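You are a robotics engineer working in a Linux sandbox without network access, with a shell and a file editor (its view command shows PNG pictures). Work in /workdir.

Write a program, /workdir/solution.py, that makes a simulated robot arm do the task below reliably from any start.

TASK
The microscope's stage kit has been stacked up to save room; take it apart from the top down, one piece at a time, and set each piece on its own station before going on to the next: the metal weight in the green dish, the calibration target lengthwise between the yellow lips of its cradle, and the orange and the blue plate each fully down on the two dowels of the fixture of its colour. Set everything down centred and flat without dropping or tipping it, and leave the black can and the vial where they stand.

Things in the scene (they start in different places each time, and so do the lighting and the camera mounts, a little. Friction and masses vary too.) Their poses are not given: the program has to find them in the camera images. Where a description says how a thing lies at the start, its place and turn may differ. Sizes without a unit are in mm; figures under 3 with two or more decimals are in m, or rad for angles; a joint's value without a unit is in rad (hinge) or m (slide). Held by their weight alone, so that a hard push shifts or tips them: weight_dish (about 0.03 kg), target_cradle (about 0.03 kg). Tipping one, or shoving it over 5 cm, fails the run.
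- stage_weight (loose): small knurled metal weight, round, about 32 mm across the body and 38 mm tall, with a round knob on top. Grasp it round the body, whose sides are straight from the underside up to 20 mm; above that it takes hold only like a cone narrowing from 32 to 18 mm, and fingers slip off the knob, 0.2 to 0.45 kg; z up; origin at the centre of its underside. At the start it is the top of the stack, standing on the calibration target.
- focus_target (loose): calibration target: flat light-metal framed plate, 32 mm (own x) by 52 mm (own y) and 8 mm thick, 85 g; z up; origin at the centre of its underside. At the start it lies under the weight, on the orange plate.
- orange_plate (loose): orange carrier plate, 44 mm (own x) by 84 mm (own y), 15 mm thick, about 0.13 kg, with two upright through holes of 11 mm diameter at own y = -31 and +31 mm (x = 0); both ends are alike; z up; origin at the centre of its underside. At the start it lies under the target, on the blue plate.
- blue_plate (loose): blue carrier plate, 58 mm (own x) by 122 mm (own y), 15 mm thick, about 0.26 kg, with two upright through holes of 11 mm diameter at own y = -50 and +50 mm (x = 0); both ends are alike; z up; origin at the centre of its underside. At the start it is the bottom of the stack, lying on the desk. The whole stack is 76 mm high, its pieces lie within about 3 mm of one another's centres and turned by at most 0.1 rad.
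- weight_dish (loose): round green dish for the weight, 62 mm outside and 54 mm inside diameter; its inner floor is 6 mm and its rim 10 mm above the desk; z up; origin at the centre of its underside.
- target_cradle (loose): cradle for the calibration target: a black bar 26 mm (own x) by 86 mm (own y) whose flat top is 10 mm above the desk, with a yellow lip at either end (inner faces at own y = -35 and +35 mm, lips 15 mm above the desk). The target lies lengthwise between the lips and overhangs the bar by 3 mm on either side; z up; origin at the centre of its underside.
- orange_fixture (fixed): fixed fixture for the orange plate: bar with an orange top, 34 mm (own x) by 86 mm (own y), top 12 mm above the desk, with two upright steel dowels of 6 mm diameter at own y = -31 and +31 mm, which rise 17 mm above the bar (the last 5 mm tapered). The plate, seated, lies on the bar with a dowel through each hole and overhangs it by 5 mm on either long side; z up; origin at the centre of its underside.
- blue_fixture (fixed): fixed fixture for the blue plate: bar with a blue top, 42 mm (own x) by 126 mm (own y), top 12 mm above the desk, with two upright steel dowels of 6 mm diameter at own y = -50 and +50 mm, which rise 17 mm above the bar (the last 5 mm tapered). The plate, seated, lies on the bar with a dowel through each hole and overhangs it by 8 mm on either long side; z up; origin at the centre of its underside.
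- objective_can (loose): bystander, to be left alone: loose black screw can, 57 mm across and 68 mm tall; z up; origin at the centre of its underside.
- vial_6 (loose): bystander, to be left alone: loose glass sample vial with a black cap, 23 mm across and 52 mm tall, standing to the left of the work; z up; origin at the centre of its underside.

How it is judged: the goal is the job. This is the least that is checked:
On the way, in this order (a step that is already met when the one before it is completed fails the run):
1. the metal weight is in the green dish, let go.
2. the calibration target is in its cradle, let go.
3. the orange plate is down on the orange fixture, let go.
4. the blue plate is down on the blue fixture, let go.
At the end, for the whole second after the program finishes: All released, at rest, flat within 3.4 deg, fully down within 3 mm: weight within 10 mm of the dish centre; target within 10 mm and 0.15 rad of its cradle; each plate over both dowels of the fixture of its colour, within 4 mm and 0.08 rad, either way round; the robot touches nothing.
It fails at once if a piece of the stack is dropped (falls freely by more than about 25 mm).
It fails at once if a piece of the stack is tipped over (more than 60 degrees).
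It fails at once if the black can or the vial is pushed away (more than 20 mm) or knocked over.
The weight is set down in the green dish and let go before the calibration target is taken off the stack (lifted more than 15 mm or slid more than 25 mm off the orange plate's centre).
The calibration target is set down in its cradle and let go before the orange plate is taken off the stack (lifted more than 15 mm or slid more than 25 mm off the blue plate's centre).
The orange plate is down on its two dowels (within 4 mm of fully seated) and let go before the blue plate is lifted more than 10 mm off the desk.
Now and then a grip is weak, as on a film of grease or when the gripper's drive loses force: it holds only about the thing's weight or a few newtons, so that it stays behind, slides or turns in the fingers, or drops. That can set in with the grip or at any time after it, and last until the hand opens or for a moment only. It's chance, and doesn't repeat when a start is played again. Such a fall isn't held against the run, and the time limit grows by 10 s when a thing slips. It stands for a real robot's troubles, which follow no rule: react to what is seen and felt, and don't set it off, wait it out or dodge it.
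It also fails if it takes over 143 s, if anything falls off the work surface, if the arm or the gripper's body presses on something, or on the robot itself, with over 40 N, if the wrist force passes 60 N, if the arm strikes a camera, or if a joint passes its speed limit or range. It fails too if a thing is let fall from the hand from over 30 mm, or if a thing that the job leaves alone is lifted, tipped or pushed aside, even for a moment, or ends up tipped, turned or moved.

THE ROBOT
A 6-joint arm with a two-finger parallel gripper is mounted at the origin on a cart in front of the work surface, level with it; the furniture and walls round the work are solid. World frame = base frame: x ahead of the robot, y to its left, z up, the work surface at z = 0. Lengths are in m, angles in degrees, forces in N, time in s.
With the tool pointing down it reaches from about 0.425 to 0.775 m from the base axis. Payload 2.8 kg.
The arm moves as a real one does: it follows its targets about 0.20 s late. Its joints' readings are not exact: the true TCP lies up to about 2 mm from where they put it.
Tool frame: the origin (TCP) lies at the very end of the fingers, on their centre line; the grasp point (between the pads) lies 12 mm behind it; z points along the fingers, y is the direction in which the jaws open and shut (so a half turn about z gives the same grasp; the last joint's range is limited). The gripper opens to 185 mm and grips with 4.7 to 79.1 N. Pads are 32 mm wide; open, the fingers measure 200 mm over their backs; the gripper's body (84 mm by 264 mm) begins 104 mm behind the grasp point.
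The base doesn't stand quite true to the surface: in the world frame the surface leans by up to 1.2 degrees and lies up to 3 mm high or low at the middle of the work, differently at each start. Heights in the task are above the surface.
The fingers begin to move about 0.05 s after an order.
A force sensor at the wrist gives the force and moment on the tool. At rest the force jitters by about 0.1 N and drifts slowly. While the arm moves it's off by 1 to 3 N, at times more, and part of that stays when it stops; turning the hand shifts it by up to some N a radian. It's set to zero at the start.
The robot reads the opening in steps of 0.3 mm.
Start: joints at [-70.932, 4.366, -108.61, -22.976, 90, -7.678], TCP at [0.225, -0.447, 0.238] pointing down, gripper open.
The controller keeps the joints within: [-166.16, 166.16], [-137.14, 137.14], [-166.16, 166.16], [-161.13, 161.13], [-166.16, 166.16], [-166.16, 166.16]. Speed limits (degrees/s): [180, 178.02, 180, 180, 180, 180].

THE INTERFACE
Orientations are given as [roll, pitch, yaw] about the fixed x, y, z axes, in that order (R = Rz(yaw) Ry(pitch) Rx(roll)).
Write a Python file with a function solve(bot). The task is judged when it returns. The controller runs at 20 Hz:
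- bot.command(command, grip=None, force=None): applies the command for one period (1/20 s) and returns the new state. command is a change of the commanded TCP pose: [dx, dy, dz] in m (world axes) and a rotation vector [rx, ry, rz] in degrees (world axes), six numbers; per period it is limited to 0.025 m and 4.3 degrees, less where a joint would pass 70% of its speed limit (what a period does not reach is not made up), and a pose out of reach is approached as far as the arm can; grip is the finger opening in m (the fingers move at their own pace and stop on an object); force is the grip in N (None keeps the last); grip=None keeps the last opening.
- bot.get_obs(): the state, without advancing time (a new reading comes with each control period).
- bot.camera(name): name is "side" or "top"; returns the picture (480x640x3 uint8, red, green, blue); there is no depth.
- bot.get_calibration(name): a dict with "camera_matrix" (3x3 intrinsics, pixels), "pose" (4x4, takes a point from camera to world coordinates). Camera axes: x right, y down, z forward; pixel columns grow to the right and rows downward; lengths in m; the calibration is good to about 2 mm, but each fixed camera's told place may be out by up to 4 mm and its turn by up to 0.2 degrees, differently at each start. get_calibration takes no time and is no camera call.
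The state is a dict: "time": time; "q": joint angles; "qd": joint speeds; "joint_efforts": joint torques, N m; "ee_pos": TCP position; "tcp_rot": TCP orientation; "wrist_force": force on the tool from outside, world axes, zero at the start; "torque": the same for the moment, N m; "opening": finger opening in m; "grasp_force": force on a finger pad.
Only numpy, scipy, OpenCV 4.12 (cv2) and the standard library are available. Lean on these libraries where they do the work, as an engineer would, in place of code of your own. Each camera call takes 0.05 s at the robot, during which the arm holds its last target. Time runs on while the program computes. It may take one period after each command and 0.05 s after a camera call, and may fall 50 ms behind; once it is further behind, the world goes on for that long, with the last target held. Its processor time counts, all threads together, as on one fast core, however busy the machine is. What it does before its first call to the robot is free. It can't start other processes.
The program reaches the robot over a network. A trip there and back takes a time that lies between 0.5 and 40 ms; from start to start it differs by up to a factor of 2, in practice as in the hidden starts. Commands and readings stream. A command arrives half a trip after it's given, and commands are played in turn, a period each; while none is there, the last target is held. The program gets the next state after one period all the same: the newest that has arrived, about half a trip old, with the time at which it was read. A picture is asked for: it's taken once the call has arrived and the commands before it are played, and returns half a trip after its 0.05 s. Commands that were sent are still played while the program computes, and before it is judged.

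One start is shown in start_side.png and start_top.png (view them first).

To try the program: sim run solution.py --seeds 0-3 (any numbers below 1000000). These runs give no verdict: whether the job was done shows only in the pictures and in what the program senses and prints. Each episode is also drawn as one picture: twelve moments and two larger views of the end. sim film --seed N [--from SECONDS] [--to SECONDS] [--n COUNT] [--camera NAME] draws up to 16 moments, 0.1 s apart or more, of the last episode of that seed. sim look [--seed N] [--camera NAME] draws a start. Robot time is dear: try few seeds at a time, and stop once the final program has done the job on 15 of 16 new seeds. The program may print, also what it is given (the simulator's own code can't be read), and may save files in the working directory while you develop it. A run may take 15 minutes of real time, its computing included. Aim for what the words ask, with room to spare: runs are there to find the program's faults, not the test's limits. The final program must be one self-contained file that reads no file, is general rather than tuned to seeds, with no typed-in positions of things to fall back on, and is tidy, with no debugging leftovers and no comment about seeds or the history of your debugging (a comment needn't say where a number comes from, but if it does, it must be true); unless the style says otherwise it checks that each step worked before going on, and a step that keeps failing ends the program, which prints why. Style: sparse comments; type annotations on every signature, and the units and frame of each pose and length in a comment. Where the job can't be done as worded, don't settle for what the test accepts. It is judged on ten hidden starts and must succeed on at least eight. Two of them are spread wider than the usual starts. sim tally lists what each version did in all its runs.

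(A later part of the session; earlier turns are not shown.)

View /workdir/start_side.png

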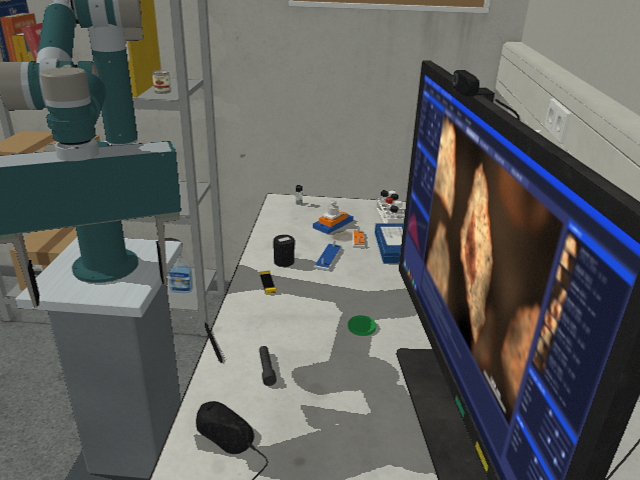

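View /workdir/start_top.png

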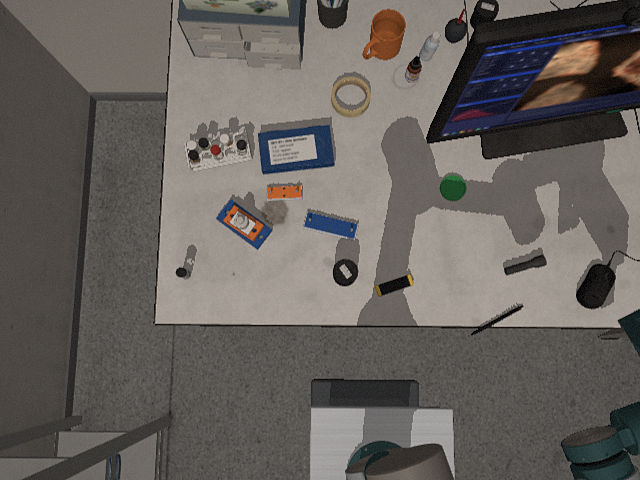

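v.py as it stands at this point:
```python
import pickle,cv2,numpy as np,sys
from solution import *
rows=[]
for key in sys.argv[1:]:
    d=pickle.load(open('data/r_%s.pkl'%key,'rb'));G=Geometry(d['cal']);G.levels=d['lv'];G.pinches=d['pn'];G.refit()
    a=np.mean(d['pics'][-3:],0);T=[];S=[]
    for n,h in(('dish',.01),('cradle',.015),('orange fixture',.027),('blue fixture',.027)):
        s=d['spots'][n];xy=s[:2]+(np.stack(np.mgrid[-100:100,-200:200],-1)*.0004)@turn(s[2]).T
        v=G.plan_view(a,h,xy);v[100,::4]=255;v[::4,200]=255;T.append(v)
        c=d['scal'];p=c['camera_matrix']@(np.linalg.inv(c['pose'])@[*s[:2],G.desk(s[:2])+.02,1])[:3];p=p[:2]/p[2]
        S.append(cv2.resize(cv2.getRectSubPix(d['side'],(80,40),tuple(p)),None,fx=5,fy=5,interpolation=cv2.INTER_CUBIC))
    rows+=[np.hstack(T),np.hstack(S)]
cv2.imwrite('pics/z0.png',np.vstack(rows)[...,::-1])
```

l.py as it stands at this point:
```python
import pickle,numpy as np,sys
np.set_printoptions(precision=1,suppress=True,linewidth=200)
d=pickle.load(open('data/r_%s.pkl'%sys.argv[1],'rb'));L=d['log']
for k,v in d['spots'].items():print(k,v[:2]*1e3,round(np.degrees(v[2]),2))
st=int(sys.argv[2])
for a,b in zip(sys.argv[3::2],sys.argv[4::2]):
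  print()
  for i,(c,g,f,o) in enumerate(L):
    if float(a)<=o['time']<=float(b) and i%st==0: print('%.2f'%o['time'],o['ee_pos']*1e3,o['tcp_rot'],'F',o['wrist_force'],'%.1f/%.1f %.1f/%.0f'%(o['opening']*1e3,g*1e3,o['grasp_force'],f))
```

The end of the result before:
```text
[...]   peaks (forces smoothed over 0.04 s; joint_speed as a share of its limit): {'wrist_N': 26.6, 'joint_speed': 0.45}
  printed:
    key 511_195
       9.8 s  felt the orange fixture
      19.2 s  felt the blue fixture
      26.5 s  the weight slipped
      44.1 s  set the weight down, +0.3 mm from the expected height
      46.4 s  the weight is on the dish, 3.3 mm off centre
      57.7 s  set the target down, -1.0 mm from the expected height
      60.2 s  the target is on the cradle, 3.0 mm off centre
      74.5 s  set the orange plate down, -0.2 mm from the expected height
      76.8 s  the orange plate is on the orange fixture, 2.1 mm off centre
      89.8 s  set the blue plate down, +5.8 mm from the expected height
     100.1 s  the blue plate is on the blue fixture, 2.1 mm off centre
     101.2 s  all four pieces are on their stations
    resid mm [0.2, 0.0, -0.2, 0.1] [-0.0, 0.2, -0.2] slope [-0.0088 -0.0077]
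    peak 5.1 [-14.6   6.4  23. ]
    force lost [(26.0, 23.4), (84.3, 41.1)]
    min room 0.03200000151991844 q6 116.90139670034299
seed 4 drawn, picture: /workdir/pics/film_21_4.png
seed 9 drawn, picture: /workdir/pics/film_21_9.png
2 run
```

```bash
cd /workdir; python3 v.py 683_-59 511_195 507_20 591_323 2>/dev/null; python3 l.py 511_195 2 25.4 28 84 85 88.5 90;  python3 l.py 511_195 2 55 58 | tail -32
```

View /workdir/pics/z0.png

```text
orange fixture [ 509.7 -120.2] 16.55
blue fixture [587.2 345.3] 11.04
dish [490.6 -18.9] 0.0
cradle [ 647.9 -133.2] -17.58
blue plate [589.3 345.4] 10.95
weight [491.7 -15.8] 0.0
target [ 650.8 -134. ] -17.8
orange plate [ 511.7 -120.6] 16.79

25.48 [507.2 192.3  44.9] [179.3  -0.2 -54.7] F [0.  0.1 0.1] 51.2/44.0 0.0/6
25.58 [507.2 192.3  44.9] [179.3  -0.2 -54.7] F [-0.2  0.1  0.2] 43.4/36.0 0.0/6
25.68 [507.2 192.3  44.9] [179.3  -0.2 -54.7] F [0.  0.2 0.1] 35.6/28.0 0.0/6
25.78 [507.2 192.3  44.9] [179.3  -0.2 -54.7] F [-0.1  0.2 -0.2] 30.0/24.0 55.0/55
25.88 [507.2 192.3  44.9] [179.3  -0.2 -54.7] F [-0.   0.1 -0.3] 30.0/24.0 55.0/55
25.98 [507.2 192.3  44.9] [179.3  -0.2 -54.7] F [-0.   0.3 -0. ] 30.3/24.0 23.4/55
26.08 [507.2 192.3  44.9] [179.3  -0.2 -54.7] F [-0.1  0.2 -0.1] 30.3/24.0 20.9/55
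26.18 [507.2 192.3  44.9] [179.3  -0.2 -54.7] F [-0.   0.3  0.1] 30.3/24.0 20.9/55
26.28 [506.6 192.1  45. ] [179.2  -0.2 -54.7] F [ 0.5  0.4 -1.4] 30.3/24.0 20.9/55
26.38 [504.3 191.6  47.3] [178.9  -0.  -54.7] F [ 0.1  0.  -2.4] 30.3/24.0 20.9/55
26.48 [504.2 191.6  53.2] [178.9  -0.1 -54.7] F [-0.2  0.1 -1.6] 29.6/24.0 20.8/55
26.58 [506.5 192.1  61.3] [179.3  -0.2 -54.7] F [-0.1  0.3  0.8] 25.3/24.0 0.4/55
26.68 [507.7 192.4  65.6] [179.5  -0.3 -54.7] F [ 0.3  0.2 -0.3] 24.0/24.0 0.0/55
26.78 [508.6 192.6  65. ] [179.7  -0.3 -54.7] F [-1.  -0.3  2.5] 24.0/24.0 0.9/55
26.88 [507.6 192.4  62.3] [179.6  -0.3 -54.7] F [1.1 0.5 4.3] 24.0/24.0 2.3/55
26.98 [507.9 192.4  61.8] [179.7  -0.3 -54.7] F [-3.  -0.3 12.7] 24.0/24.0 4.9/55
27.08 [507.9 192.5  61.8] [179.7  -0.3 -54.7] F [-2.5 -0.3 12.1] 24.0/24.0 4.7/55
27.18 [507.8 192.4  61.9] [179.7  -0.3 -54.7] F [1.1 0.4 7.8] 24.0/24.0 3.8/55
27.28 [503.6 191.4  62.8] [179.   -0.1 -54.7] F [ 0.   0.1 -2.1] 24.0/24.0 0.4/55
27.38 [501.8 190.9  71. ] [178.8   0.  -54.7] F [-0.  -0.4 -0.8] 24.0/24.0 0.0/55
27.48 [503.  191.2  83.7] [179.   -0.1 -54.7] F [-0.2 -0.2  0.8] 24.0/24.0 0.0/55
27.58 [503.9 191.5  94.3] [179.2  -0.1 -54.7] F [ 0.3 -0.1  0.6] 24.0/24.0 0.0/55
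27.68 [503.5 190.  100.8] [179.3  -0.1 -54.5] F [-1.   1.7 -1.7] 24.0/24.0 0.0/55
27.78 [503.6 180.  107.5] [179.6  -0.3 -54.6] F [ 0.5  2.4 -0.2] 24.0/24.0 0.0/55
27.88 [497.3 158.2 112.1] [179.5  -0.2 -54.9] F [ 0.1  1.5 -1.1] 24.0/24.0 0.0/55
27.98 [488.2 126.  118.6] [179.4  -0.2 -55.3] F [ 0.1  0.1 -0.4] 24.0/24.0 0.0/55

84.05 [520.8 196.3  24.1] [179.5   0.2 -14.2] F [-1.5  0.7 -3.2] 57.7/50.0 55.0/55
84.15 [531.8 202.1  29.2] [179.5   0.2 -18.4] F [-0.4  0.6 -4.8] 57.7/50.0 55.0/55
84.25 [541.  211.8  35.8] [179.5   0.  -23.4] F [-0.  -0.1 -4.4] 57.7/50.0 55.0/55
84.35 [544.6 225.   41.2] [179.5  -0.  -28.7] F [-0.2  1.4 -2.3] 57.7/50.0 32.1/55
84.45 [541.4 240.4  43.8] [179.3   0.1 -33.7] F [ 1.1  0.9 -3.5] 57.4/50.0 55.0/55
84.55 [534.3 256.8  45.6] [179.3   0.  -38.2] F [-0.2  1.3 -3.6] 57.4/50.0 55.0/55
84.65 [525.7 273.7  46.7] [179.3  -0.  -42.4] F [ 0.6  1.  -4. ] 57.4/50.0 55.0/55
84.75 [516.3 290.4  46.8] [179.2  -0.1 -46.8] F [-0.2 -0.1 -4.4] 57.4/50.0 55.0/55
84.85 [510.3 307.3  48.7] [179.3  -0.2 -51.6] F [-1.7  0.6 -4. ] 57.4/50.0 55.0/55
84.95 [510.4 322.8  49.9] [179.5  -0.3 -56.9] F [-2.3  1.5 -3.5] 57.4/50.0 55.0/55

88.55 [587.4 344.7  24.3] [179.4  -0.4 -79. ] F [-0.6 -0.6 -3.3] 57.4/50.0 55.0/55
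88.65 [587.4 344.7  23.3] [179.4  -0.4 -79. ] F [-0.8 -0.5 -3.4] 57.4/50.0 55.0/55
88.75 [587.4 344.7  22.2] [179.4  -0.4 -79. ] F [-0.5 -0.6 -3.7] 57.4/50.0 55.0/55
88.85 [587.4 344.6  21.3] [179.4  -0.4 -79. ] F [-0.6 -0.7 -3.3] 57.4/50.0 55.0/55
88.95 [587.4 344.7  20.2] [179.4  -0.4 -79. ] F [-0.6 -0.8 -3.6] 57.4/50.0 55.0/55
89.05 [587.5 344.8  19.5] [179.4  -0.4 -79. ] F [-1.1 -1.1 -1.1] 57.4/50.0 55.0/55
89.15 [587.9 344.9  19. ] [179.5  -0.4 -79. ] F [-1.2 -1.4  1.4] 57.4/50.0 55.0/55
89.25 [588.5 345.2  18.8] [179.6  -0.4 -79. ] F [-2.2 -1.5  7.9] 57.4/50.0 55.0/55
89.35 [588.5 345.2  18.6] [179.6  -0.4 -79. ] F [-1.4 -1.5 -1.2] 59.6/74.0 0.0/55
89.45 [588.2 345.1  18.4] [179.6  -0.4 -79. ] F [-0.4 -0.7  0.5] 71.1/74.0 0.0/55
89.55 [587.2 344.6  17.5] [179.4  -0.4 -79. ] F [-0.7 -0.6 -0.5] 73.6/74.0 0.0/55
89.65 [586.9 344.5  18. ] [179.3  -0.5 -79. ] F [-0.4 -0.8 -0.3] 73.9/74.0 0.0/55
89.75 [586.6 344.3  19.6] [179.3  -0.5 -79. ] F [-0.9 -0.5 -0.6] 73.9/74.0 0.0/55
89.85 [585.9 344.   23.5] [179.2  -0.5 -79. ] F [-0.2 -0.9 -1. ] 73.9/74.0 0.0/55
orange plate [ 511.7 -120.6] 16.79

55.04 [ 647.4 -131.    29.4] [179.4   0.4 -17.7] F [-1.1  1.3 -1.2] 51.2/44.0 55.0/55
55.14 [ 647.4 -131.9   25.1] [179.4   0.4 -17.6] F [-0.5  1.2 -1.9] 51.2/44.0 55.0/55
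55.24 [ 647.7 -132.6   23.5] [179.4   0.4 -17.6] F [-0.6  1.7 -1.3] 51.2/44.0 55.0/55
55.34 [ 648.  -133.2   23.3] [179.4   0.3 -17.6] F [-0.2  1.4 -1. ] 51.2/44.0 55.0/55
55.44 [ 648.2 -133.4   23.3] [179.4   0.3 -17.6] F [-0.3  1.5 -1. ] 51.2/44.0 55.0/55
55.54 [ 648.3 -133.6   23. ] [179.4   0.2 -17.6] F [-0.5  1.3 -0.8] 51.2/44.0 55.0/55
55.64 [ 648.5 -133.7   22.3] [179.4   0.2 -17.6] F [-0.4  1.5 -1.2] 51.2/44.0 55.0/55
55.74 [ 648.6 -133.8   21.4] [179.4   0.2 -17.6] F [-0.3  1.7 -1.1] 51.2/44.0 55.0/55
55.84 [ 648.8 -133.9   20.6] [179.4   0.2 -17.6] F [-0.3  1.3 -1. ] 51.2/44.0 55.0/55
55.94 [ 648.9 -133.9   19.7] [179.4   0.2 -17.6] F [-0.4  1.3 -1. ] 51.2/44.0 55.0/55
56.04 [ 649.1 -134.    18.8] [179.4   0.2 -17.6] F [-0.2  1.5 -1.1] 51.2/44.0 55.0/55
56.14 [ 649.3 -134.    18. ] [179.4   0.1 -17.6] F [-0.3  1.7 -1.1] 51.2/44.0 55.0/55
56.24 [ 649.4 -134.1   17.1] [179.4   0.1 -17.6] F [-0.6  1.4 -1.1] 51.2/44.0 55.0/55
56.34 [ 649.6 -134.1   16.2] [179.4   0.1 -17.6] F [-0.3  1.4 -1.2] 51.2/44.0 55.0/55
56.44 [ 649.7 -134.2   15.3] [179.4   0.1 -17.6] F [-0.2  1.3 -1.4] 51.2/44.0 55.0/55
56.54 [ 649.7 -134.1   14.3] [179.4   0.1 -17.6] F [-0.3  1.5 -1. ] 51.2/44.0 55.0/55
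56.64 [ 649.1 -133.9   12.8] [179.4   0.2 -17.6] F [-0.8  1.5 -1.1] 51.2/44.0 55.0/55
56.74 [ 649.4 -134.1   12.3] [179.4   0.1 -17.6] F [-1.5  2.1  5.6] 51.2/44.0 55.0/55
56.84 [ 649.6 -134.1   12.2] [179.4   0.  -17.6] F [-0.1  1.3  0.4] 52.1/52.9 0.0/55
56.94 [ 649.4 -134.    12.1] [179.4   0.1 -17.6] F [0.1 1.4 0.5] 52.7/52.9 0.0/55
57.04 [ 648.5 -133.8   11.4] [179.4   0.3 -17.6] F [-0.5  1.5 -0.2] 53.0/52.9 0.0/55
57.14 [ 648.3 -133.7   11.8] [179.4   0.3 -17.6] F [-0.4  1.6 -0.2] 53.0/52.9 0.0/55
57.24 [ 648.3 -133.7   12.9] [179.4   0.3 -17.6] F [-0.4  1.6 -0.4] 53.0/52.9 0.0/55
57.34 [ 648.3 -133.7   14.2] [179.4   0.3 -17.6] F [-0.6  1.3 -0.1] 53.0/52.9 0.0/55
57.44 [ 648.2 -133.7   15.6] [179.4   0.3 -17.6] F [-0.4  1.3  0.2] 53.0/52.9 0.0/55
57.54 [ 648.  -133.6   17. ] [179.4   0.3 -17.6] F [-0.4  1.8 -0.2] 53.0/52.9 0.0/55
57.64 [ 647.8 -133.6   18.3] [179.4   0.3 -17.6] F [-0.5  1.4 -0.4] 53.0/52.9 0.0/55
57.74 [ 647.5 -133.5   19.6] [179.4   0.3 -17.6] F [-0.5  1.5 -0.2] 53.0/52.9 0.0/55
57.84 [ 647.3 -133.4   20.7] [179.4   0.4 -17.6] F [-0.5  1.6 -0.1] 53.0/52.9 0.0/55
57.94 [ 646.5 -133.1   22.1] [179.4   0.5 -17.6] F [-0.5  1.7 -0.5] 53.0/52.9 0.0/55
```

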